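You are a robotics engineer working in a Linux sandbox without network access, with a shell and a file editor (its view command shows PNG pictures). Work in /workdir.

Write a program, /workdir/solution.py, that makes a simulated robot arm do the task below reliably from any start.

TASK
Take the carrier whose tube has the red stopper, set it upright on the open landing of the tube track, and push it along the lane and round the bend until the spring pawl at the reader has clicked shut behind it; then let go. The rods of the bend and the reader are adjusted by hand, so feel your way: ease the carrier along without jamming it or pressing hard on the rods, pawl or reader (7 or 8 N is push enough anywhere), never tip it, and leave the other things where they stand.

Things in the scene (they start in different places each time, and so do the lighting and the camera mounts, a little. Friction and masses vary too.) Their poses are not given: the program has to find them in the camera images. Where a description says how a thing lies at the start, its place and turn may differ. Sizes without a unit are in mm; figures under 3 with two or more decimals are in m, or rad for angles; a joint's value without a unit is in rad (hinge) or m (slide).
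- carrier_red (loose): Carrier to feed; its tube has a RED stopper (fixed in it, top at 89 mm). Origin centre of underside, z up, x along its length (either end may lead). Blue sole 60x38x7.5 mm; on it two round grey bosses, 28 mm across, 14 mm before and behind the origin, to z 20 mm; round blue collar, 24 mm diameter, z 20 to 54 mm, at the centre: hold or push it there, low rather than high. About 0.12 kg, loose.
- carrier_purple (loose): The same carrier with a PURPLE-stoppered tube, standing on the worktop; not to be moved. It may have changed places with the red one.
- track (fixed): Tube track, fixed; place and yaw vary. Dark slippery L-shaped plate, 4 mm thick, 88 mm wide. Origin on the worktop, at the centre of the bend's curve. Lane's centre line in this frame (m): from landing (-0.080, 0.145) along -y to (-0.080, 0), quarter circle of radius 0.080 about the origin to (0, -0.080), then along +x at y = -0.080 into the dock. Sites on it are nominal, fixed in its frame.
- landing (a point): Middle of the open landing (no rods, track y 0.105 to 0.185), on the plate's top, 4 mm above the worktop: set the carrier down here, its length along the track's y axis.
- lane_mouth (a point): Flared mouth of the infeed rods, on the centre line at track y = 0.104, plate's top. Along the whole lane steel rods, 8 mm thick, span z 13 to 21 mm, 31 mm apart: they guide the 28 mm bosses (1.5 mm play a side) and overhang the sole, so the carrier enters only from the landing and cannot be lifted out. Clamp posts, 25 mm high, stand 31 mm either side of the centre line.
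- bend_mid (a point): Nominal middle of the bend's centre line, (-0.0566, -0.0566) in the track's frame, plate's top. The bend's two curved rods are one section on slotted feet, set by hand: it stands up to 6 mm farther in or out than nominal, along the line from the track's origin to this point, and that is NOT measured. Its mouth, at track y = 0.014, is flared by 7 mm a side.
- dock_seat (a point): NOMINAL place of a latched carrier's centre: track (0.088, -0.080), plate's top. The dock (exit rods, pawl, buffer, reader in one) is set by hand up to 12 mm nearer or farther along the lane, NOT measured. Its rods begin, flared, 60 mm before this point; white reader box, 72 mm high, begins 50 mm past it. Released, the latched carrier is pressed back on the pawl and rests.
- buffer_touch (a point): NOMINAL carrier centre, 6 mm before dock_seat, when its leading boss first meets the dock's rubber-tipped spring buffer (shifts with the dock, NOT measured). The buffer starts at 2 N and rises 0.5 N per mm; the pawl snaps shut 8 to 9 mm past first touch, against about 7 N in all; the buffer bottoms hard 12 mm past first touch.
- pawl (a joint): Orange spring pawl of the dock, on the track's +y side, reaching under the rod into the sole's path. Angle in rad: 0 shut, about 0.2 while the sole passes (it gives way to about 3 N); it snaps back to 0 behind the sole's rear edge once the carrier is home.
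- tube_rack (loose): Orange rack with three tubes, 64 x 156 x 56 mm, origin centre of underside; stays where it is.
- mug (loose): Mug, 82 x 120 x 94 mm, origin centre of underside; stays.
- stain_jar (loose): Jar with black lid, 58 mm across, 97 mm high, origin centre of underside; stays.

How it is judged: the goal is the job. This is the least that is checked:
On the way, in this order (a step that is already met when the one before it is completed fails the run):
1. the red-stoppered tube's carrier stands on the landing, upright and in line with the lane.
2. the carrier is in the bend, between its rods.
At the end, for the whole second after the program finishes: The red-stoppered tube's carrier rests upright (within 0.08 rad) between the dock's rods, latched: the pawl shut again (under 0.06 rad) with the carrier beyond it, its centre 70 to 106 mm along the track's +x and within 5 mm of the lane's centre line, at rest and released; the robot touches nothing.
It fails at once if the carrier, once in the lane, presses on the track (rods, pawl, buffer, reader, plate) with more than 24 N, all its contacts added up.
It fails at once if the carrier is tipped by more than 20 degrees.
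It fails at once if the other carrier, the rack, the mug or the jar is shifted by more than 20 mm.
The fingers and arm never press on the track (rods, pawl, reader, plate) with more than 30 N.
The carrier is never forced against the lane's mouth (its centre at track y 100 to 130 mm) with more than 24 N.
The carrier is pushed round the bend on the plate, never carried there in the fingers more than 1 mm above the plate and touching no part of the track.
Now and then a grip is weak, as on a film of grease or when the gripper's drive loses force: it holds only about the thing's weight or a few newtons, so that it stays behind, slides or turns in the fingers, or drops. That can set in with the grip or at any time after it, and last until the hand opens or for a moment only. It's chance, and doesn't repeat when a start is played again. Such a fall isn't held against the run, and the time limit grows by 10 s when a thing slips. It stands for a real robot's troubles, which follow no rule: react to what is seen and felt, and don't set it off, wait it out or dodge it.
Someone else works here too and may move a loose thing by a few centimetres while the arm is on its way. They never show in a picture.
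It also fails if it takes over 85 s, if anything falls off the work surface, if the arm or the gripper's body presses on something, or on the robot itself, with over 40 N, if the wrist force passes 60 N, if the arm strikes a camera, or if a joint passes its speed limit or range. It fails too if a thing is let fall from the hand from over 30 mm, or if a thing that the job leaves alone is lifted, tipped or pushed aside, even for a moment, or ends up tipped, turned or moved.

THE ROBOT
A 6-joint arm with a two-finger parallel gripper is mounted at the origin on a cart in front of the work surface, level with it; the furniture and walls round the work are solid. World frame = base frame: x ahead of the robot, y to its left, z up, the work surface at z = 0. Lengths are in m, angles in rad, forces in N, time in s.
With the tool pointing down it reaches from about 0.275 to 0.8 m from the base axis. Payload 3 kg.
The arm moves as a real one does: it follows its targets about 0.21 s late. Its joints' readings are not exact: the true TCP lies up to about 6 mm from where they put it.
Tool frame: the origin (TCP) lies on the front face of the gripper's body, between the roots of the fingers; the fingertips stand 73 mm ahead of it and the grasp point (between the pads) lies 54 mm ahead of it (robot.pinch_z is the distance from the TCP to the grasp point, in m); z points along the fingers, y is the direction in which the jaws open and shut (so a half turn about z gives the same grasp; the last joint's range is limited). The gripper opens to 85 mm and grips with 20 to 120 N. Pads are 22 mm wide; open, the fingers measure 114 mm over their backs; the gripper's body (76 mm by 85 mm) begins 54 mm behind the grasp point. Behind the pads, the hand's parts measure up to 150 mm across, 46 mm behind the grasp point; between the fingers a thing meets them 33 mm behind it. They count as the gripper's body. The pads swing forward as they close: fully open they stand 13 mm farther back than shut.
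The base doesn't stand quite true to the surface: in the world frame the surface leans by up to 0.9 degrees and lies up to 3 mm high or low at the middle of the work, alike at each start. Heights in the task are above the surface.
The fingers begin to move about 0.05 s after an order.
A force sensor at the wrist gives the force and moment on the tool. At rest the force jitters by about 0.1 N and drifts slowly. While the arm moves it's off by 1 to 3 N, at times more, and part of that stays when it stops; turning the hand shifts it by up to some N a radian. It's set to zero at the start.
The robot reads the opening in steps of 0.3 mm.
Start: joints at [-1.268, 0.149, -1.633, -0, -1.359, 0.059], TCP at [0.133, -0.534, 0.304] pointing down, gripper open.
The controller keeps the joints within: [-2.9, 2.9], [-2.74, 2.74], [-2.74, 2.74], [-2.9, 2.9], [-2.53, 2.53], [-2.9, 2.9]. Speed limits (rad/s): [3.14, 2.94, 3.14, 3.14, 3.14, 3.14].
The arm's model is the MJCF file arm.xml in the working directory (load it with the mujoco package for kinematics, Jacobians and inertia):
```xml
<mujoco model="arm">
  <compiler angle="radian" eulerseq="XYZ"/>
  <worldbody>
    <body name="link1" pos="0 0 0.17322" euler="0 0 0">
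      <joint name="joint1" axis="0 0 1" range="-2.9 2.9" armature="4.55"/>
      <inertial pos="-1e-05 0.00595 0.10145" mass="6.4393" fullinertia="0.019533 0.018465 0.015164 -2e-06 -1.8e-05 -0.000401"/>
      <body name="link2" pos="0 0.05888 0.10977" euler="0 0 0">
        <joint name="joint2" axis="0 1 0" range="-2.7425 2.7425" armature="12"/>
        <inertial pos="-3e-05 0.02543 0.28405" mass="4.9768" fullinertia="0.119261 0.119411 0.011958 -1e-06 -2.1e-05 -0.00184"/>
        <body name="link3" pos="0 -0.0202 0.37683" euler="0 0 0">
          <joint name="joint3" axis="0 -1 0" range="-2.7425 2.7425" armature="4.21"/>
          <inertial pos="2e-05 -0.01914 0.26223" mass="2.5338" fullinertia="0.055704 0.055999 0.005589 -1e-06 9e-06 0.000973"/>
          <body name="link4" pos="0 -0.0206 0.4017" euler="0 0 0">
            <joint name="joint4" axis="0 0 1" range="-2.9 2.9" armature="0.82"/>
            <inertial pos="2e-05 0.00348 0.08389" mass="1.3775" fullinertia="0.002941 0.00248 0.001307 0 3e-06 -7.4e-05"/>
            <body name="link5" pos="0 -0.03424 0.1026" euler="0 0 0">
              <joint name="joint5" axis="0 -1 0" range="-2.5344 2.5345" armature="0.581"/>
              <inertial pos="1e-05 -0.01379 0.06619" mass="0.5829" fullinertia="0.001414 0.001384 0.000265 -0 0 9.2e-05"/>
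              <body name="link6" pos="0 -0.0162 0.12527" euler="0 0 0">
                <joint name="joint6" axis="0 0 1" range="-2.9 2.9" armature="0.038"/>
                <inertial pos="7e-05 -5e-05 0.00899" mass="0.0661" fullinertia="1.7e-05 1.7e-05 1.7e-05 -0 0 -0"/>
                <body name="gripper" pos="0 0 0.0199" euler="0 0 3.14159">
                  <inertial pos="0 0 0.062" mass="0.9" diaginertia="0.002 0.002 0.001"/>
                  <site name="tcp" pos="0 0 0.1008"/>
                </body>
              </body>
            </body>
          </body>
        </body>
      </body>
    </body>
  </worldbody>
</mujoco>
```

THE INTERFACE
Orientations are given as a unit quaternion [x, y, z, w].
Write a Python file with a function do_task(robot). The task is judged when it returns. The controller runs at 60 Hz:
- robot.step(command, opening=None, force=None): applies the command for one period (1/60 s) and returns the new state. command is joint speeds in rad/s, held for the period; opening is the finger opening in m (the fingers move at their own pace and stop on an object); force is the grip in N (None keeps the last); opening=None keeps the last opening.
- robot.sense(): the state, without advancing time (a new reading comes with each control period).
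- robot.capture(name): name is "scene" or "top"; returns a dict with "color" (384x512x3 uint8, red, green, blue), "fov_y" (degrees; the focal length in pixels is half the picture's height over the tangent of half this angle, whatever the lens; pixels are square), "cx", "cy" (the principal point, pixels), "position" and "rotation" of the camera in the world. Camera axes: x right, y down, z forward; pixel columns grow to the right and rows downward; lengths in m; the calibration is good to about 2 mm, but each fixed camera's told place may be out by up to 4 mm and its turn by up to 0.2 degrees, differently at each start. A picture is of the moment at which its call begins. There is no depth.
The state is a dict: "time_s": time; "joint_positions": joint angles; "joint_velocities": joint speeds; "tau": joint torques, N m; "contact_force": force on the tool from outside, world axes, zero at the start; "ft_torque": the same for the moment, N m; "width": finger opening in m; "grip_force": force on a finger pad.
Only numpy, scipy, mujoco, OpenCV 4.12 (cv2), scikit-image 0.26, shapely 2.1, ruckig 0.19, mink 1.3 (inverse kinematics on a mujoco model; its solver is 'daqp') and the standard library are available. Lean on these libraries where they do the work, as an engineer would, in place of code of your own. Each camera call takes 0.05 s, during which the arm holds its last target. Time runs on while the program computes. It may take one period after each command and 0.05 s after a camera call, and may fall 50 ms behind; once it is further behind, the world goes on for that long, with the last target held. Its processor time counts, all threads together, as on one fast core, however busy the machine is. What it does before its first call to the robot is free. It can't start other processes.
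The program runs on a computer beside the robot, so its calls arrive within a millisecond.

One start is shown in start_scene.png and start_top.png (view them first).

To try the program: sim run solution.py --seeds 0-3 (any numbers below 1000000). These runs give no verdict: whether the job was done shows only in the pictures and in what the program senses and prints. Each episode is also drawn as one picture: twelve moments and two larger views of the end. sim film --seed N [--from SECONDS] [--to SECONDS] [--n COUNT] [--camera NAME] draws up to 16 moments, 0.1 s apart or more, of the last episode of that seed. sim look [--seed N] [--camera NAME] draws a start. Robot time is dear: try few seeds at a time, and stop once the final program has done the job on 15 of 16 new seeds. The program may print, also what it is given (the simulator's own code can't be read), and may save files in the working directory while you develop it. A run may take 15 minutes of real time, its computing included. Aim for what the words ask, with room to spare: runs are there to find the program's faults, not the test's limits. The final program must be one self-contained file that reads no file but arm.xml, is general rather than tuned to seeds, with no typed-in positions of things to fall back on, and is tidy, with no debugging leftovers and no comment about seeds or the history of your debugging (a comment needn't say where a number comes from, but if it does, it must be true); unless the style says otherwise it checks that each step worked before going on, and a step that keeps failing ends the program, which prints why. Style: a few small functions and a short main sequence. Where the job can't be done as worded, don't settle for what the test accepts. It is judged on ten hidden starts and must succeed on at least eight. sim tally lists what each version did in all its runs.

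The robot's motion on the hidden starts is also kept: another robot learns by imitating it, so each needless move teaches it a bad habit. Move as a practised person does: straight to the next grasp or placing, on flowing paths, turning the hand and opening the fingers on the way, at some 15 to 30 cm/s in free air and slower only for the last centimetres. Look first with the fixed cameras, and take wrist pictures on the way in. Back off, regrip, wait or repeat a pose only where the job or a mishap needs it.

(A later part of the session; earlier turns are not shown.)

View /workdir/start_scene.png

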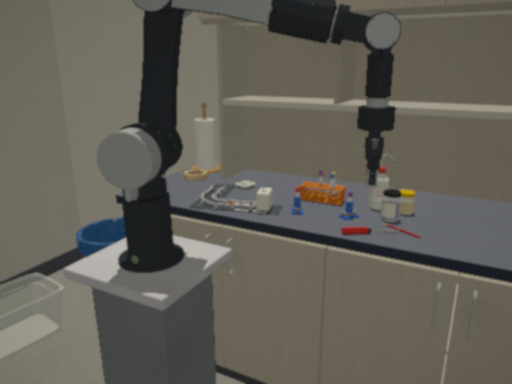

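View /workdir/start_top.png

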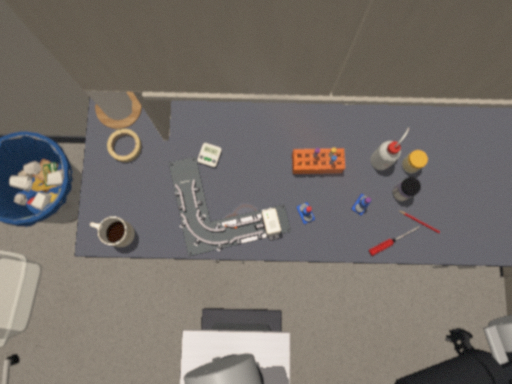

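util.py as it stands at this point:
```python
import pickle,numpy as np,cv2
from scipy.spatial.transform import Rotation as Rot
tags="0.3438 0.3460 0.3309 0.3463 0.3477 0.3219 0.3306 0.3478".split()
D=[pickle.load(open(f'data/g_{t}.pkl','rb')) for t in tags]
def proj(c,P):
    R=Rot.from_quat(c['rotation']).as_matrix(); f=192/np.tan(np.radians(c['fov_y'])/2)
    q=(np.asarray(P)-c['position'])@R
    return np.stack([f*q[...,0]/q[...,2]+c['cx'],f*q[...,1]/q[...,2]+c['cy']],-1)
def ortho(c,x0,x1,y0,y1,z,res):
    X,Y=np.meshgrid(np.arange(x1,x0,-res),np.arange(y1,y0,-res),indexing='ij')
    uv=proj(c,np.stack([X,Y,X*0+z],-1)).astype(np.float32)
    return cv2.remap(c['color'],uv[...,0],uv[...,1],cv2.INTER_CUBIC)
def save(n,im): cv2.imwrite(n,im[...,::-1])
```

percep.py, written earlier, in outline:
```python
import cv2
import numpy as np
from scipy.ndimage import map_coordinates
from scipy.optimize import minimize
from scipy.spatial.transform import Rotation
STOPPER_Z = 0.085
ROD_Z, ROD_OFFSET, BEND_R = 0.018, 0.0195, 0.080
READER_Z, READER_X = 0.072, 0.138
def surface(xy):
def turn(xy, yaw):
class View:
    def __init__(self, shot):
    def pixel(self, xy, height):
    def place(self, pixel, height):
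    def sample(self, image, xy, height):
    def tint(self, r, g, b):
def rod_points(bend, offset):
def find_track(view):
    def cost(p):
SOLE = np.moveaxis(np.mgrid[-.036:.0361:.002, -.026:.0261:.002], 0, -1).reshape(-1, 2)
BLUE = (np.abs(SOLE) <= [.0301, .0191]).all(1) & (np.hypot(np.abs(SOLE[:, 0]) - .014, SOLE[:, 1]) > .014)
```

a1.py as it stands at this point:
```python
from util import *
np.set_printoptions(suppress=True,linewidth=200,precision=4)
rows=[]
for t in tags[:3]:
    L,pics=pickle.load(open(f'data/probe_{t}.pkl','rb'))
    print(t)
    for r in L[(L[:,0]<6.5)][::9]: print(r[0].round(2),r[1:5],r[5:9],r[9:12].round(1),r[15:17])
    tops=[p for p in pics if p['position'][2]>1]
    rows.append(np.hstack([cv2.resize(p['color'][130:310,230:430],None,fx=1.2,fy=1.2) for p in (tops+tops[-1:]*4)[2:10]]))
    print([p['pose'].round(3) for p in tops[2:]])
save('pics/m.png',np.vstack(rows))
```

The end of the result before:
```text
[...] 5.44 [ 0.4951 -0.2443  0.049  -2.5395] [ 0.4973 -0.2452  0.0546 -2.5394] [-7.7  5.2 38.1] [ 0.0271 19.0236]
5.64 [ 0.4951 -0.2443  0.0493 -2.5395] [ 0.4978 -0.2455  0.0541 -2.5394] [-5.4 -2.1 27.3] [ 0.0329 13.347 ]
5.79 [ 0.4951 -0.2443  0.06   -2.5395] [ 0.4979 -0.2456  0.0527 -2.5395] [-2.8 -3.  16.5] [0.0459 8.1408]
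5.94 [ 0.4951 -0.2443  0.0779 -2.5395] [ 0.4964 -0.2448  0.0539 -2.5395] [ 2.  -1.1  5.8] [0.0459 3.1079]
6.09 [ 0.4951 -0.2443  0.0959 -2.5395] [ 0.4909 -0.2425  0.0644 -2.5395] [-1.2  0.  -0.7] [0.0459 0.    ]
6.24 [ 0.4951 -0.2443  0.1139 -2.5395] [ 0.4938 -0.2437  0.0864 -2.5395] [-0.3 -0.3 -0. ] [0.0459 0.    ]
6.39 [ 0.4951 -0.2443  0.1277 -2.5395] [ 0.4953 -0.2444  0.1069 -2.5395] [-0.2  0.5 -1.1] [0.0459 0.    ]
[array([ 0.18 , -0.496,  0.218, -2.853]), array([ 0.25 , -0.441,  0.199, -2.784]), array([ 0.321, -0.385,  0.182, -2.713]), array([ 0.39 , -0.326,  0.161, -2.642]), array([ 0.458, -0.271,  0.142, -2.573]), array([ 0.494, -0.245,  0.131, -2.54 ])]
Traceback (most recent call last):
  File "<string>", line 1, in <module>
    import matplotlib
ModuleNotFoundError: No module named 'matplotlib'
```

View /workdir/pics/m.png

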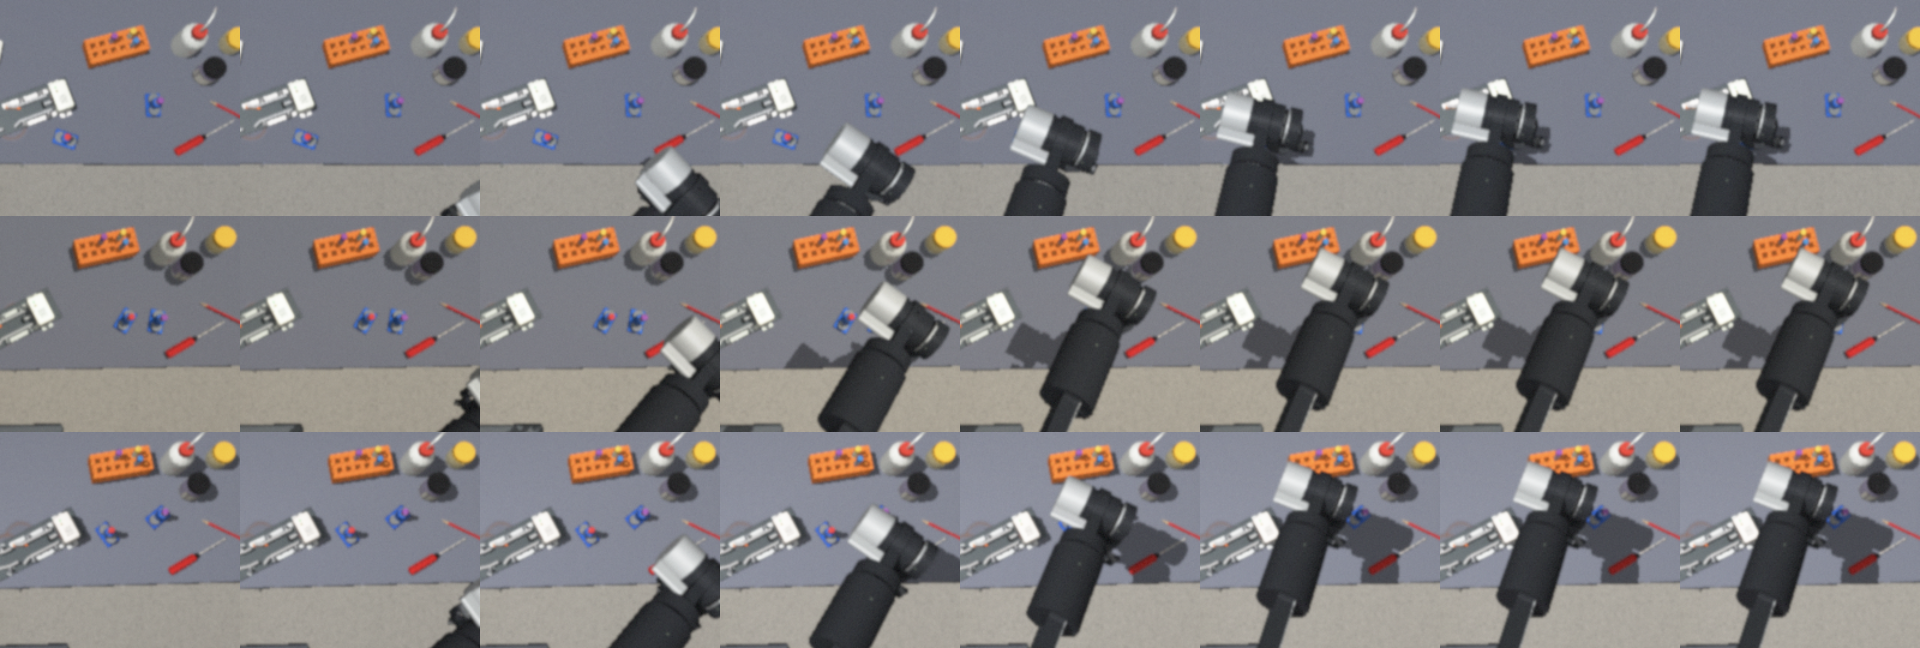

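```bash
cd /workdir; cat > a1.py <<'E'
from util import *
from percep import *
np.set_printoptions(suppress=True,linewidth=200,precision=4)
rows=[]
for k,t in enumerate(tags[:3]):
    L,pics=pickle.load(open(f'data/probe_{t}.pkl','rb'))
    sc=[D[k]['scene'][0]]+[p for p in pics if p['position'][2]<1][:3]
    _,xy,a,_=find_carrier(View(pics[0]),(1,-1,0))[0]
    u,v=proj(sc[0],[*xy,.07]).astype(int)
    rows.append(np.hstack([cv2.resize(np.clip(p['color'][v-45:v+30,u-35:u+35]*1.5,0,255).astype(np.uint8),None,fx=6,fy=6,interpolation=cv2.INTER_CUBIC) for p in sc]))
    if k==0:
        for r in L[(L[:,0]>6.5)&(L[:,0]<9.5)][::9]: print(r[0].round(2),r[1:5],r[5:9],r[9:12].round(1),r[15:17])
save('pics/m.png',np.vstack(rows))
E
python a1.py; sim film --seed 2 --from 0 --to 24 --n 4 --camera top; sim film --seed 0 --from 8 --to 9 --n 1 --camera xx
```

View /workdir/pics/m.png

```text
6.51 [ 0.4244 -0.1222  0.0421 -1.9111] [ 0.4249 -0.1223  0.0441 -1.9112] [-4.  -1.2  0. ] [0.0271 0.    ]
6.66 [ 0.4244 -0.1222  0.0409 -1.9111] [ 0.4248 -0.1223  0.0429 -1.9112] [-3.2 -0.9  0.1] [0.0271 0.    ]
6.81 [ 0.4244 -0.1222  0.0397 -1.9111] [ 0.4248 -0.1223  0.0417 -1.9112] [-3.6 -1.2 -0.1] [0.0271 0.    ]
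6.96 [ 0.4244 -0.1222  0.0385 -1.9111] [ 0.4248 -0.1223  0.0405 -1.9112] [-3.8 -1.   0.1] [0.0271 0.    ]
7.11 [ 0.4244 -0.1222  0.0373 -1.9111] [ 0.4249 -0.1222  0.0393 -1.9111] [-3.8 -0.8  0.1] [0.0271 0.    ]
7.26 [ 0.4244 -0.1222  0.0361 -1.9111] [ 0.4249 -0.1223  0.0381 -1.9112] [-3.6 -0.8 -0.1] [0.0271 0.    ]
7.41 [ 0.4244 -0.1222  0.0349 -1.9111] [ 0.4249 -0.1223  0.0369 -1.9111] [-3.7 -0.9  0.1] [0.0271 0.    ]
7.56 [ 0.4244 -0.1222  0.0337 -1.9111] [ 0.4249 -0.1223  0.0357 -1.9112] [-3.3 -0.9 -0. ] [0.0271 0.    ]
7.71 [ 0.4244 -0.1222  0.0325 -1.9111] [ 0.4249 -0.1223  0.0345 -1.9112] [-3.5 -0.7 -0.1] [0.0271 0.    ]
7.86 [ 0.4244 -0.1222  0.0313 -1.9111] [ 0.4249 -0.1223  0.0333 -1.9112] [-3.2 -0.9  0.2] [0.0271 0.    ]
8.01 [ 0.4244 -0.1222  0.0301 -1.9111] [ 0.4249 -0.1223  0.0321 -1.9112] [-3.6 -1.2  0. ] [0.0271 0.    ]
8.16 [ 0.4244 -0.1222  0.0289 -1.9111] [ 0.4249 -0.1223  0.0309 -1.9112] [-3.6 -1.   0.1] [0.0271 0.    ]
8.31 [ 0.4244 -0.1222  0.0277 -1.9111] [ 0.4249 -0.1222  0.0297 -1.9111] [-3.7 -1.2  0.2] [0.0271 0.    ]
8.46 [ 0.4244 -0.1222  0.0265 -1.9111] [ 0.4249 -0.1223  0.0285 -1.9112] [-3.7 -1.   0.3] [0.0271 0.    ]
8.61 [ 0.4244 -0.1222  0.0253 -1.9111] [ 0.4249 -0.1223  0.0273 -1.9112] [-3.6 -1.3 -0.2] [0.0271 0.    ]
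8.76 [ 0.4244 -0.1222  0.0241 -1.9111] [ 0.4249 -0.1223  0.0261 -1.9112] [-3.2 -0.9  0.1] [0.0271 0.    ]
8.96 [ 0.4244 -0.1222  0.0253 -1.9111] [ 0.4248 -0.1222  0.0248 -1.9112] [-3.6 -1.2  0.1] [0.0354 0.    ]
9.11 [ 0.4244 -0.1222  0.0375 -1.9111] [ 0.4248 -0.1222  0.0248 -1.9112] [-3.7 -1.1  0.1] [0.0459 0.    ]
9.26 [ 0.4244 -0.1222  0.0554 -1.9111] [ 0.4212 -0.1215  0.0298 -1.9112] [-3.4 -1.1 -0.3] [0.0459 0.    ]
9.41 [ 0.4244 -0.1222  0.0734 -1.9111] [ 0.4211 -0.1215  0.0465 -1.9112] [-4.2 -1.2  1.1] [0.0459 0.    ]
picture: /workdir/pics/part_0_2.png
refused: cameras: scene, top
```

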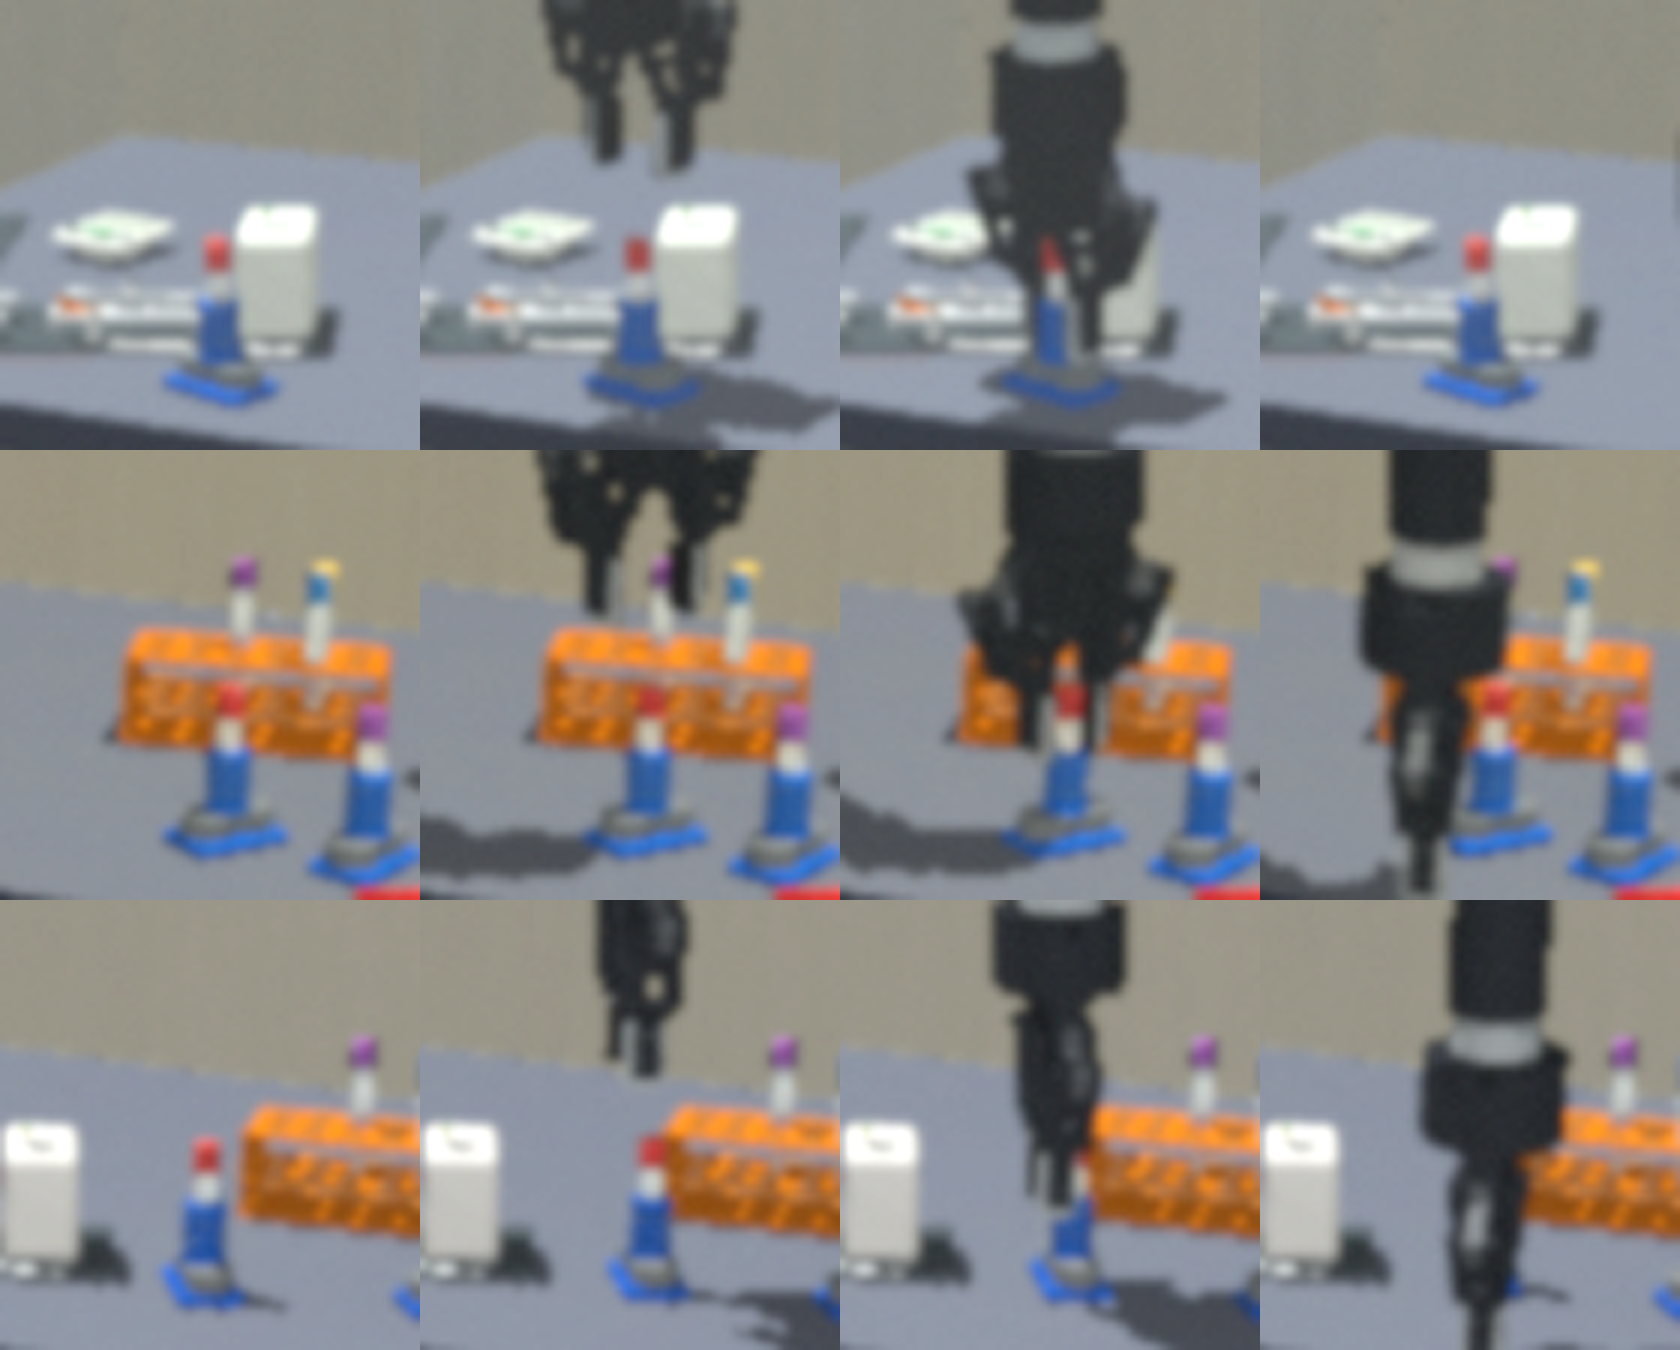

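```bash
cd /workdir; (cat percep.py motion.py; cat <<'E'
import pickle
def plane(xy): return 0.0085-0.0119*xy[0]-0.0059*xy[1]
def go(arm,p,v): arm.aim(p,v); arm.run()
def down(arm,xy,h,a):
    f0=arm.state['contact_force'][2]
    arm.aim([*xy,plane(xy)+h,a],.05)
    if arm.run(lambda: arm.state['contact_force'][2]-f0>5): raise RuntimeError('hit')
    arm.wait(.5)
def pinch(arm):
    arm.opening=0; arm.grip=20; arm.wait(.7); print('w',arm.state['width'],arm.state['contact_force'].round(1),arm.pose().round(4)); return arm.pose()
def do_task(robot):
    shot=robot.capture('top'); v=View(shot); _,xy,a,_=find_carrier(v,(1,-1,0))[0]
    T,dock,_,_=find_track(v)
    arm=Arm(robot); y=arm.goal[3]; rec=[]
    a=y+(a-y+np.pi/2)%np.pi-np.pi/2
    arm.opening=0.05
    go(arm,[*xy,.13,a],.28); arm.wait(.2); down(arm,xy,.032,a); pinch(arm)
    b=a-np.pi/2*np.sign(a-y)
    arm.opening=.046; arm.wait(.3); go(arm,[*xy,plane(xy)+.032,b],.2); arm.wait(.4); pinch(arm)
    arm.opening=.046; arm.wait(.3); go(arm,[*xy,plane(xy)+.032,a],.2); arm.wait(.4); P=pinch(arm)
    arm.opening=.05; arm.wait(.3); go(arm,[*xy,.14,a],.2); go(arm,[xy[0]-.17,xy[1]-.12,.16,a],.28); arm.wait(.3)
    s=robot.capture('top'); f=find_carrier(View(s),(1,-1,0))[0]; rec.append((P,s)); print('seen',xy,f[1],f[2],a,'robot-cam',P[:2]-f[1])
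    go(arm,[*xy,.14,a],.28); arm.wait(.2); down(arm,xy,.032,a); pinch(arm); go(arm,[*xy,.16,a],.2)
    L=turn([-.08,.145],T[2])+T[:2]; c=y+(T[2]+np.pi/2-y+np.pi/2)%np.pi-np.pi/2
    go(arm,[*L,.16,c],.28); go(arm,[*L,plane(L)+.046,c],.15); arm.wait(.3)
    f0=arm.state['contact_force'][2]; arm.aim([*L,plane(L)+.028,c],.01); arm.run(lambda: arm.state['contact_force'][2]-f0>2.5)
    P=arm.pose(); print('down',P[2]-plane(L)); arm.halt(); arm.opening=.05; arm.wait(.4); go(arm,[*L,.14,c],.2); go(arm,[L[0]-.17,L[1]+.08,.2,c],.28); arm.wait(.3)
    s=robot.capture('top'); f=find_carrier(View(s),(1,-1,0))[0]; rec.append((P,s)); print('seen',L,f[1],f[2],c,'robot-cam',P[:2]-f[1])
    pickle.dump((np.array(arm.log),rec),open('data/cal_%.4f.pkl'%shot['position'][0],'wb'))
E
) > probe.py; sim run probe.py --seeds 3-4
cat > reg.py <<'E'
from util import *
ims=[ortho(d['top'][0],0.3,0.85,-0.8,0.65,0.0,0.001).astype(np.float32) for d in D]
from skimage.registration import phase_cross_correlation as pcc
for name,(r0,r1,c0,c1) in dict(tape=(70,200,210,340),screw=(310,480,1030,1290)).items():
    P=[im[r0:r1,c0:c1]@np.float32([1,0,-1]) for im in ims]; P=[p-np.median(p) for p in P]
    s=np.array([pcc(P[0],p,upsample_factor=20,normalization=None)[0] for p in P]); s-=s.mean(0)
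    print(name,'seen minus mean (x,y) mm'); print(s.round(1))
E
python reg.py
```

```text
seed 3: ran (30.97 s, 0.91 s of it while the program computed)
  peaks (forces smoothed over 0.04 s; joint_speed as a share of its limit): {'wrist_N': 1.1, 'joint_speed': 0.42}; upsets: ['carrier_red was moved 25 mm at 1.8 s']
  printed:
    w 0.0 [ 0.2 -0.1 -0.2] [ 0.4598 -0.3182  0.0374 -3.0107]
    w 0.0 [-1.  -0.  -0.3] [ 0.4598 -0.3182  0.0374 -1.4399]
    w 0.0 [-0.1 -0.1 -0.4] [ 0.4598 -0.3182  0.0374 -3.0107]
    seen [ 0.45938819 -0.31802193] [ 0.43185846 -0.29892519] 0.05235987755982989 -3.0106929596902186 robot-cam [ 0.02792497 -0.01930467]
    w 0.0 [ 0.  -0.2 -0. ] [ 0.4598 -0.3182  0.0374 -3.0108]
    down 0.030213342634195877
    seen [0.63479259 0.18971994] [ 0.43169327 -0.29917362] 0.05235987755982989 -3.015380127681224 robot-cam [0.20346991 0.48912316]
seed 4: ran (30.84 s, 1.11 s of it while the program computed)
  peaks (forces smoothed over 0.04 s; joint_speed as a share of its limit): {'wrist_N': 8.35, 'joint_speed': 0.42}
  printed:
    w 0.023091999999999998 [ 0.7 -0.2  5.6] [ 0.4884 -0.4259  0.0379 -2.8798]
    w 0.023091999999999998 [0.9 2.3 0.8] [ 0.4884 -0.4259  0.0379  1.8326]
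    w 0.023091999999999998 [1.3 0.4 5.4] [ 0.4884 -0.4259  0.0379 -2.8799]
    seen [ 0.4879584  -0.42554737] [ 0.48033286 -0.42455224] 0.2617993877991494 -2.879793265790643 robot-cam [ 0.0080969  -0.00131359]
    w 0.023091999999999998 [1.5 0.3 5.7] [ 0.4884 -0.4258  0.0379 -2.8799]
    down 0.035904717151817554
    seen [0.59476082 0.19711476] [0.59062794 0.1937927 ] 0.4188790204786391 -2.7024281016747773 robot-cam [0.00454086 0.00357672]
seed 3 drawn, picture: /workdir/pics/film_13_3.png
seed 4 drawn, picture: /workdir/pics/film_13_4.png
2 run
tape seen minus mean (x,y) mm
[[ 2.3 -0.7]
 [-2.4  4.4]
 [ 2.4  1. ]
 [-0.3 -3. ]
 [-3.8 -1.5]
 [-0.3 -1.5]
 [ 0.2 -0.2]
 [ 1.8  1.6]]
screw seen minus mean (x,y) mm
[[ 1.9 -0.3]
 [-2.8  5. ]
 [ 3.3  0.6]
 [ 0.8 -4.8]
 [-6.2  2.1]
 [-1.8  0.8]
 [ 2.2 -3. ]
 [ 2.6 -0.5]]
```

```bash
cd /workdir; python -c "
from util import *
np.set_printoptions(suppress=True,linewidth=200,precision=4)
L,_=pickle.load(open('data/cal_0.3463.pkl','rb'))
for r in L[(L[:,0]>1.6)&(L[:,0]<2.0)][::3]: print(r[0],r[5:8],np.hypot(r[5]-.459,r[6]+.318))
L,_=pickle.load(open('data/cal_0.3477.pkl','rb'))
for r in L[(L[:,0]>4.9)&(L[:,0]<6.6)][::2]: print(r[0].round(2),r[5:9],r[9:12].round(1),r[15:17])
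for r in L[(L[:,0]>19.5)&(L[:,0]<28.6)][::8]: print(r[0].round(2),r[1:4],r[5:9],r[9:12].round(1),r[12:15].round(3),r[15:17])
"
```

```text
1.6083 [ 0.2173 -0.4788  0.2045] 0.29032105868892283
1.6583 [ 0.2284 -0.4715  0.2011] 0.27703616940309117
1.7083 [ 0.2396 -0.4642  0.1977] 0.26367720317618626
1.7583 [ 0.2508 -0.4569  0.1943] 0.25024626008348794
1.8083 [ 0.2621 -0.4495  0.1911] 0.23677964718546987
1.8583 [ 0.2734 -0.4422  0.1883] 0.22329314410953385
1.9083 [ 0.2849 -0.435   0.186 ] 0.20977009086807338
1.9583 [ 0.2964 -0.4278  0.1842] 0.19621268420100924
4.91 [ 0.4883 -0.4258  0.0557 -2.8798] [ 0.4  0.1 -0.1] [0.0499 0.    ]
4.94 [ 0.4883 -0.4258  0.054  -2.8798] [-0.2  0.2 -0. ] [0.0499 0.    ]
4.97 [ 0.4883 -0.4258  0.0524 -2.8798] [-0.1  0.1  0. ] [0.0499 0.    ]
5.01 [ 0.4883 -0.4258  0.0507 -2.8798] [-0.1  0.3 -0.1] [0.0499 0.    ]
5.04 [ 0.4883 -0.4258  0.049  -2.8798] [ 0.4  0.4 -0.1] [0.0499 0.    ]
5.08 [ 0.4883 -0.4258  0.0474 -2.8798] [-0.  1. -0.] [0.0499 0.    ]
5.11 [ 0.4883 -0.4258  0.0458 -2.8798] [ 0.1  0.3 -0.4] [0.0499 0.    ]
5.14 [ 0.4883 -0.4258  0.0442 -2.8798] [ 0.2  0.8 -0.2] [0.0499 0.    ]
5.18 [ 0.4883 -0.4258  0.0428 -2.8798] [ 0.2  0.4 -0.1] [0.0499 0.    ]
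5.21 [ 0.4882 -0.4257  0.0416 -2.8798] [ 0.5  0.  -0.4] [0.0499 0.    ]
5.24 [ 0.4882 -0.4257  0.0405 -2.8798] [ 0.7  0.1 -0.5] [0.0499 0.    ]
5.28 [ 0.4882 -0.4257  0.0398 -2.8798] [ 0.2 -0.   0.2] [0.0499 0.    ]
5.31 [ 0.4882 -0.4257  0.0392 -2.8798] [0.2 0.1 0.2] [0.0499 0.    ]
5.34 [ 0.4882 -0.4257  0.0389 -2.8798] [-0.  -0.1  0. ] [0.0499 0.    ]
5.38 [ 0.4882 -0.4257  0.0386 -2.8798] [-0.1  0.2  0.1] [0.0499 0.    ]
5.41 [ 0.4883 -0.4258  0.0384 -2.8798] [0.2 0.1 0. ] [0.0499 0.    ]
5.44 [ 0.4883 -0.4258  0.0383 -2.8798] [0.  0.2 0.1] [0.0499 0.    ]
5.48 [ 0.4883 -0.4258  0.0383 -2.8798] [ 0.3  0.1 -0. ] [0.0499 0.    ]
5.51 [ 0.4884 -0.4258  0.0382 -2.8798] [0.2 0.2 0.2] [0.0499 0.    ]
5.54 [ 0.4884 -0.4258  0.0382 -2.8798] [0.2 0.1 0. ] [0.0499 0.    ]
5.58 [ 0.4884 -0.4258  0.0381 -2.8798] [0.3 0.1 0.1] [0.0499 0.    ]
5.61 [ 0.4884 -0.4258  0.0381 -2.8798] [0.3 0.2 0.2] [0.0499 0.    ]
5.64 [ 0.4884 -0.4258  0.038  -2.8798] [0.3 0.3 0.2] [0.0499 0.    ]
5.68 [ 0.4884 -0.4258  0.038  -2.8798] [0.2 0.1 0.2] [0.0499 0.    ]
5.71 [ 0.4884 -0.4258  0.0379 -2.8798] [0.2 0.1 0.3] [0.0499 0.    ]
5.74 [ 0.4884 -0.4258  0.0379 -2.8798] [0.3 0.1 0.1] [0.0464 0.    ]
5.78 [ 0.4883 -0.4258  0.0379 -2.8798] [0.1 0.1 0.2] [0.0417 0.    ]
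5.81 [ 0.4884 -0.4258  0.0379 -2.8798] [0.6 0.3 0.3] [0.0366 0.1161]
5.84 [ 0.4884 -0.4258  0.0379 -2.8798] [0.2 0.2 0.1] [0.0319 0.0868]
5.88 [ 0.4884 -0.4258  0.0379 -2.8798] [0.6 0.3 0.1] [0.0269 0.184 ]
5.91 [ 0.4884 -0.4259  0.038  -2.8799] [ 0.3 -0.2  2.7] [ 0.0231 20.5334]
5.94 [ 0.4884 -0.4259  0.0379 -2.8798] [ 0.5 -0.3  5.2] [ 0.0231 20.8251]
5.98 [ 0.4884 -0.4259  0.0379 -2.8798] [ 0.6 -0.4  5.5] [ 0.0231 20.834 ]
6.01 [ 0.4884 -0.4259  0.0379 -2.8798] [ 0.7 -0.4  5.5] [ 0.0231 20.8317]
6.04 [ 0.4884 -0.4259  0.0379 -2.8798] [ 0.8 -0.2  5.6] [ 0.0231 20.8307]
6.08 [ 0.4884 -0.4259  0.0379 -2.8798] [ 0.8 -0.2  5.6] [ 0.0231 20.831 ]
6.11 [ 0.4884 -0.4259  0.0379 -2.8798] [ 0.7 -0.2  5.6] [ 0.0231 20.8317]
6.14 [ 0.4884 -0.4259  0.0379 -2.8798] [ 0.7 -0.3  5.5] [ 0.0231 20.832 ]
6.18 [ 0.4884 -0.4259  0.0379 -2.8798] [ 0.7 -0.2  5.6] [ 0.0231 20.8318]
6.21 [ 0.4884 -0.4259  0.0379 -2.8798] [ 0.8 -0.2  5.5] [ 0.0231 20.8315]
6.24 [ 0.4884 -0.4259  0.0379 -2.8798] [ 0.7 -0.2  5.5] [ 0.0231 20.8316]
6.28 [ 0.4884 -0.4259  0.038  -2.8798] [ 0.7 -0.2  5.6] [ 0.0231 20.832 ]
6.31 [ 0.4884 -0.4259  0.0379 -2.8798] [ 0.7 -0.3  5.5] [ 0.0231 20.8319]
6.34 [ 0.4884 -0.4259  0.0379 -2.8798] [ 0.7 -0.3  5.6] [ 0.0231 20.8319]
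6.38 [ 0.4884 -0.4259  0.0379 -2.8798] [ 0.7 -0.2  5.5] [ 0.0231 20.8318]
6.41 [ 0.4884 -0.4259  0.0379 -2.8798] [ 0.8 -0.2  5.6] [ 0.0231 20.8319]
6.44 [ 0.4883 -0.4258  0.0378 -2.8798] [-0.2  0.4 -0.6] [0.0266 0.    ]
6.48 [ 0.4884 -0.4258  0.0379 -2.8798] [ 0.1 -0.   0.1] [0.0316 0.    ]
6.51 [ 0.4884 -0.4258  0.0379 -2.8798] [0.2 0.2 0.2] [0.0364 0.    ]
6.54 [ 0.4884 -0.4258  0.0378 -2.8798] [ 0.2  0.3 -0.1] [0.0414 0.    ]
6.58 [ 0.4884 -0.4258  0.0379 -2.8798] [0.3 0.2 0.3] [0.0454 0.    ]
19.51 [ 0.488  -0.4255  0.0372] [ 0.4884 -0.4258  0.038  -2.88  ] [0.1 0.1 0.1] [ 0.002  0.002 -0.003] [0.0499 0.    ]
19.64 [ 0.488  -0.4255  0.0372] [ 0.4884 -0.4258  0.0378 -2.8799] [ 0.2  0.2 -0.1] [ 0.018  0.004 -0.002] [0.0341 0.    ]
19.77 [ 0.488  -0.4255  0.0372] [ 0.4884 -0.4258  0.0379 -2.8799] [1.4 0.3 5.8] [ 0.023 -0.163 -0.011] [ 0.0231 20.9529]
19.91 [ 0.488  -0.4255  0.0372] [ 0.4884 -0.4258  0.0379 -2.8799] [1.3 0.4 5.6] [ 0.004 -0.129 -0.011] [ 0.0231 20.9498]
20.04 [ 0.488  -0.4255  0.0372] [ 0.4884 -0.4258  0.0379 -2.8799] [1.5 0.3 5.7] [ 0.014 -0.135 -0.006] [ 0.0231 20.9495]
20.18 [ 0.488  -0.4255  0.0372] [ 0.4884 -0.4258  0.0379 -2.8799] [1.5 0.3 5.7] [ 0.017 -0.132 -0.015] [ 0.0231 20.9497]
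20.31 [ 0.488  -0.4255  0.0392] [ 0.4884 -0.4258  0.0379 -2.8799] [1.4 0.3 5.7] [ 0.006 -0.141  0.009] [ 0.0231 20.9497]
20.44 [ 0.488  -0.4255  0.052 ] [ 0.4884 -0.4258  0.0379 -2.8799] [1.4 0.4 5.7] [ 0.005 -0.147 -0.012] [ 0.0231 20.9498]
20.58 [ 0.488  -0.4255  0.0762] [ 0.4864 -0.4242  0.04   -2.8799] [ 0.5 -0.9 -2.4] [ 0.002 -0.024 -0.002] [ 0.0231 20.2025]
20.71 [ 0.488  -0.4255  0.1029] [ 0.4843 -0.4225  0.0582 -2.8799] [-0.9 -0.8 -1.4] [ 0.009  0.006 -0.008] [ 0.0231 20.2025]
20.84 [ 0.488  -0.4255  0.1294] [ 0.4874 -0.425   0.0876 -2.8799] [-0.3  0.1 -1. ] [-0.009 -0.024 -0.003] [ 0.0231 20.2192]
20.98 [ 0.488  -0.4255  0.1509] [ 0.4878 -0.4253  0.1138 -2.8799] [ 0.6 -0.3 -1.9] [ 0.009 -0.001  0.016] [ 0.0231 20.2158]
21.11 [ 0.488  -0.4255  0.1594] [ 0.488  -0.4254  0.1367 -2.8799] [-0.6  0.2 -0.7] [-0.001 -0.005 -0.01 ] [ 0.0231 20.2179]
21.24 [ 0.488  -0.4254  0.16  ] [ 0.4884 -0.4257  0.1518 -2.8799] [-0.4  0.2 -0.2] [-0.004 -0.017 -0.003] [ 0.0231 20.2197]
21.38 [ 0.4888 -0.4205  0.16  ] [ 0.4882 -0.4255  0.1573 -2.8799] [ 0.2 -0.2 -0.7] [-0.029  0.006 -0.003] [ 0.0231 20.2188]
21.51 [ 0.4919 -0.4026  0.16  ] [ 0.4902 -0.4231  0.1608 -2.8799] [-0.9  0.1 -1.2] [-0.053  0.004  0.006] [ 0.0231 20.2139]
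21.64 [ 0.4972 -0.3716  0.16  ] [ 0.4924 -0.4102  0.1629 -2.8769] [ 0.2 -0.9 -1.1] [-0.069 -0.007  0.008] [ 0.0231 20.2223]
21.78 [ 0.5035 -0.3349  0.16  ] [ 0.4951 -0.3844  0.1612 -2.8698] [ 0.1 -0.2 -1.5] [-0.039  0.015  0.001] [ 0.0231 20.2113]
21.91 [ 0.5098 -0.2981  0.16  ] [ 0.5009 -0.3521  0.1615 -2.86  ] [-0.7 -0.3 -0.9] [-0.016 -0.009  0.007] [ 0.0231 20.2113]
22.04 [ 0.5161 -0.2613  0.16  ] [ 0.5073 -0.3168  0.1619 -2.8496] [ 0.4  1.6 -1. ] [ 0.002 -0.008 -0.015] [ 0.0231 20.2113]
22.18 [ 0.5224 -0.2245  0.16  ] [ 0.5136 -0.2805  0.162  -2.8391] [ 1.2  0.8 -1.4] [-0.005  0.006  0.012] [ 0.0231 20.2113]
22.31 [ 0.5287 -0.1878  0.16  ] [ 0.5198 -0.244   0.162  -2.8287] [ 1.9 -0.4 -2.7] [ 0.008 -0.002 -0.008] [ 0.0231 20.2114]
22.44 [ 0.5351 -0.151   0.16  ] [ 0.5261 -0.2073  0.1621 -2.8182] [ 1.1  1.4 -1.9] [-0.005 -0.004 -0.009] [ 0.0231 20.2113]
22.58 [ 0.5414 -0.1142  0.16  ] [ 0.5324 -0.1707  0.1621 -2.8078] [ 1.2 -0.6 -2.3] [-0.012 -0.007 -0.001] [ 0.0231 20.2123]
22.71 [ 0.5477 -0.0774  0.16  ] [ 0.5387 -0.134   0.1622 -2.7973] [-0.  -1.2  0.2] [-0.002 -0.005 -0.003] [ 0.0231 20.2157]
22.84 [ 0.554  -0.0406  0.16  ] [ 0.5449 -0.0973  0.1623 -2.7867] [-0.4  0.1 -0.8] [-0.011  0.002  0.019] [ 0.0231 20.2188]
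22.98 [ 0.5603 -0.0038  0.16  ] [ 0.5502 -0.0605  0.1623 -2.7762] [ 0.6 -0.9 -1. ] [-0.001 -0.018 -0.004] [ 0.0231 20.2216]
23.11 [0.5666 0.033  0.16  ] [ 0.5545 -0.0239  0.1628 -2.7656] [-0.9 -0.3 -1.7] [0.006 0.014 0.012] [ 0.0231 20.2251]
23.24 [0.5729 0.0698 0.16  ] [ 0.5618  0.0127  0.1637 -2.7551] [-0.1  0.9 -0.7] [-0.009  0.014 -0.004] [ 0.0231 20.2256]
23.38 [0.5792 0.1066 0.16  ] [ 0.5693  0.0495  0.1638 -2.7445] [ 0.8 -0.6 -1.5] [-0.011 -0.014  0.019] [ 0.0231 20.2249]
23.51 [0.5855 0.1432 0.16  ] [ 0.5754  0.0862  0.164  -2.7339] [ 0.1 -0.6 -1. ] [ 0.009 -0.005 -0.004] [ 0.0231 20.2253]
23.64 [0.5908 0.1743 0.16  ] [ 0.5817  0.1226  0.1643 -2.7232] [ 0.5 -0.2 -1.8] [0.007 0.002 0.008] [ 0.0231 20.2254]
23.78 [0.5939 0.1921 0.16  ] [ 0.5871  0.1556  0.1643 -2.7128] [ 1.4 -0.2 -0.8] [ 0.048 -0.012  0.008] [ 0.0231 20.2258]
23.91 [0.5947 0.197  0.16  ] [ 0.591   0.1794  0.1637 -2.7054] [ 1.4  0.1 -1.8] [ 0.066  0.002 -0.01 ] [ 0.0231 20.2255]
24.04 [0.5948 0.1971 0.1592] [ 0.5933  0.1913  0.1618 -2.7026] [ 1.8  0.9 -0.8] [ 0.048 -0.016 -0.007] [ 0.0231 20.2252]
24.18 [0.5948 0.1971 0.1498] [ 0.5941  0.1951  0.16   -2.7026] [ 0.8  0.3 -0.8] [-0.003 -0.016  0.018] [ 0.0231 20.2257]
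24.31 [0.5948 0.1971 0.1311] [ 0.5943  0.1962  0.1555 -2.7031] [-0.1 -0.3 -0.6] [-0.013  0.049  0.005] [ 0.0231 20.2266]
24.44 [0.5948 0.1971 0.1111] [ 0.598   0.198   0.1433 -2.7031] [ 1.3 -0.1 -1.2] [ 0.01  -0.029  0.007] [ 0.0231 20.2275]
24.58 [0.5948 0.1971 0.0911] [ 0.5961  0.1974  0.1224 -2.703 ] [-0.1  1.1 -2.1] [-0.022  0.008 -0.004] [ 0.0231 20.2275]
24.71 [0.5948 0.1971 0.0711] [ 0.5955  0.1974  0.102  -2.7028] [ 0.7  1.  -1.2] [-0.005 -0.014 -0.004] [ 0.0231 20.2274]
24.84 [0.5948 0.1971 0.0534] [ 0.5955  0.1974  0.0821 -2.7027] [ 0.4 -0.6 -0.5] [-0.006 -0.007  0.022] [ 0.0231 20.2272]
24.98 [0.5948 0.1971 0.0466] [ 0.5952  0.1974  0.0638 -2.7026] [-0.  -1.6 -1.4] [ 0.005 -0.009 -0.006] [ 0.0231 20.2259]
25.11 [0.5948 0.1971 0.0463] [ 0.5948  0.1972  0.0525 -2.7026] [ 0.5 -0.9 -1.5] [-0.001 -0.029  0.004] [ 0.0231 20.2248]
25.24 [0.5948 0.1971 0.0463] [ 0.5951  0.1973  0.0488 -2.7026] [ 0.3 -0.  -1.1] [-0.023 -0.015 -0.002] [ 0.0231 20.2247]
25.38 [0.5948 0.1971 0.0462] [ 0.5953  0.1975  0.0479 -2.7026] [ 0.2 -0.3 -1. ] [-0.001 -0.009  0.002] [ 0.0231 20.2248]
25.51 [0.5948 0.1971 0.045 ] [ 0.5953  0.1975  0.0473 -2.7026] [ 0.1 -0.5 -1.1] [-0.003  0.003 -0.002] [ 0.0231 20.2249]
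25.64 [0.5948 0.1971 0.0437] [ 0.5953  0.1974  0.0463 -2.7026] [ 0.4 -0.2 -1.3] [ 0.003 -0.014  0.009] [ 0.0231 20.2254]
25.78 [0.5948 0.1971 0.0424] [ 0.5952  0.1974  0.045  -2.7026] [ 0.3 -0.4 -0.8] [-0.006 -0.01   0.01 ] [ 0.0231 20.2249]
25.91 [0.5948 0.1971 0.041 ] [ 0.5951  0.1974  0.0436 -2.7026] [ 0.6 -0.2 -0.8] [-0.002 -0.     0.004] [ 0.0231 20.2249]
26.04 [0.5948 0.1971 0.0397] [ 0.5951  0.1974  0.0423 -2.7026] [ 0.7 -0.1 -0.8] [ 0.008 -0.01  -0.003] [ 0.0231 20.2247]
26.18 [0.5948 0.1971 0.0384] [ 0.5951  0.1974  0.0409 -2.7026] [ 0.5 -0.1 -0.9] [ 0.007 -0.025  0.006] [ 0.0231 20.2247]
26.31 [0.5948 0.1971 0.037 ] [ 0.5951  0.1974  0.0396 -2.7026] [ 0.3 -0.2 -1.3] [-0.005 -0.02   0.002] [ 0.0231 20.2249]
26.44 [0.5948 0.1971 0.0357] [ 0.5951  0.1974  0.0383 -2.7026] [ 0.2 -0.2 -1.1] [ 0.01  -0.005 -0.005] [ 0.0231 20.2252]
26.58 [0.5948 0.1971 0.0344] [ 0.5951  0.1974  0.037  -2.7026] [ 0.5 -0.4 -1.1] [ 0.01  -0.006 -0.011] [ 0.0231 20.2247]
26.71 [0.5948 0.1971 0.0334] [ 0.5952  0.1974  0.0361 -2.7025] [-1.4 -1.2 12.7] [-0.201  0.395  0.01 ] [ 0.0231 21.4749]
26.84 [0.5948 0.1971 0.0334] [ 0.5953  0.1975  0.0347 -2.7026] [ 0.3 -0.1  0.1] [-0.001 -0.019  0.011] [0.0414 0.    ]
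26.98 [0.5948 0.1971 0.0334] [ 0.5951  0.1974  0.034  -2.7026] [0.2 0.  0.1] [0.014 0.009 0.007] [0.0499 0.    ]
27.11 [0.5948 0.1971 0.0335] [ 0.5951  0.1974  0.034  -2.7026] [ 0.2 -0.1  0.2] [ 0.003 -0.005 -0.004] [0.0499 0.    ]
27.24 [0.5948 0.1971 0.0385] [ 0.5951  0.1974  0.034  -2.7026] [ 0.2 -0.1  0.1] [ 0.01  -0.016 -0.   ] [0.0499 0.    ]
27.38 [0.5948 0.1971 0.0564] [ 0.5952  0.197   0.034  -2.7019] [ 1.   0.3 -0.3] [ 0.014 -0.041 -0.004] [0.0499 0.    ]
27.51 [0.5948 0.1971 0.0824] [ 0.5906  0.1952  0.0421 -2.7019] [ 0.3 -0.6 -1.1] [ 0.003 -0.004 -0.003] [0.0499 0.    ]
27.64 [0.5948 0.1971 0.1089] [ 0.5923  0.1959  0.0667 -2.7019] [-1.3 -1.5 -0.5] [ 0.009 -0.024 -0.011] [0.0499 0.    ]
27.78 [0.5948 0.1971 0.1306] [ 0.5945  0.1967  0.0941 -2.702 ] [ 0.2 -0.7  0.1] [ 0.016 -0.004  0.003] [0.0499 0.    ]
27.91 [0.5948 0.1971 0.1393] [ 0.5946  0.1968  0.1169 -2.702 ] [ 0.6 -0.2  1.5] [ 0.009  0.007 -0.007] [0.0499 0.    ]
28.04 [0.5947 0.1972 0.14  ] [ 0.5953  0.197   0.1319 -2.702 ] [ 0. -0.  0.] [ 0.007 -0.013 -0.002] [0.0499 0.    ]
28.18 [0.5903 0.1992 0.1416] [ 0.595   0.1969  0.1375 -2.702 ] [ 0.   0.1 -0. ] [-0.004 -0.017  0.012] [0.0499 0.    ]
28.31 [0.5747 0.2065 0.1471] [ 0.594   0.1991  0.1423 -2.7032] [ 1.2 -1.3  0.5] [-0.011 -0.051  0.001] [0.0499 0.    ]
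28.44 [0.5475 0.2193 0.1567] [ 0.5834  0.2048  0.1476 -2.7038] [ 1.8  0.7 -0.1] [-0.017 -0.069  0.003] [0.0499 0.    ]
28.58 [0.5155 0.2344 0.168 ] [ 0.5607  0.2145  0.1541 -2.7038] [ 0.2 -0.3 -0.3] [-0.003 -0.027 -0.002] [0.0499 0.    ]
```

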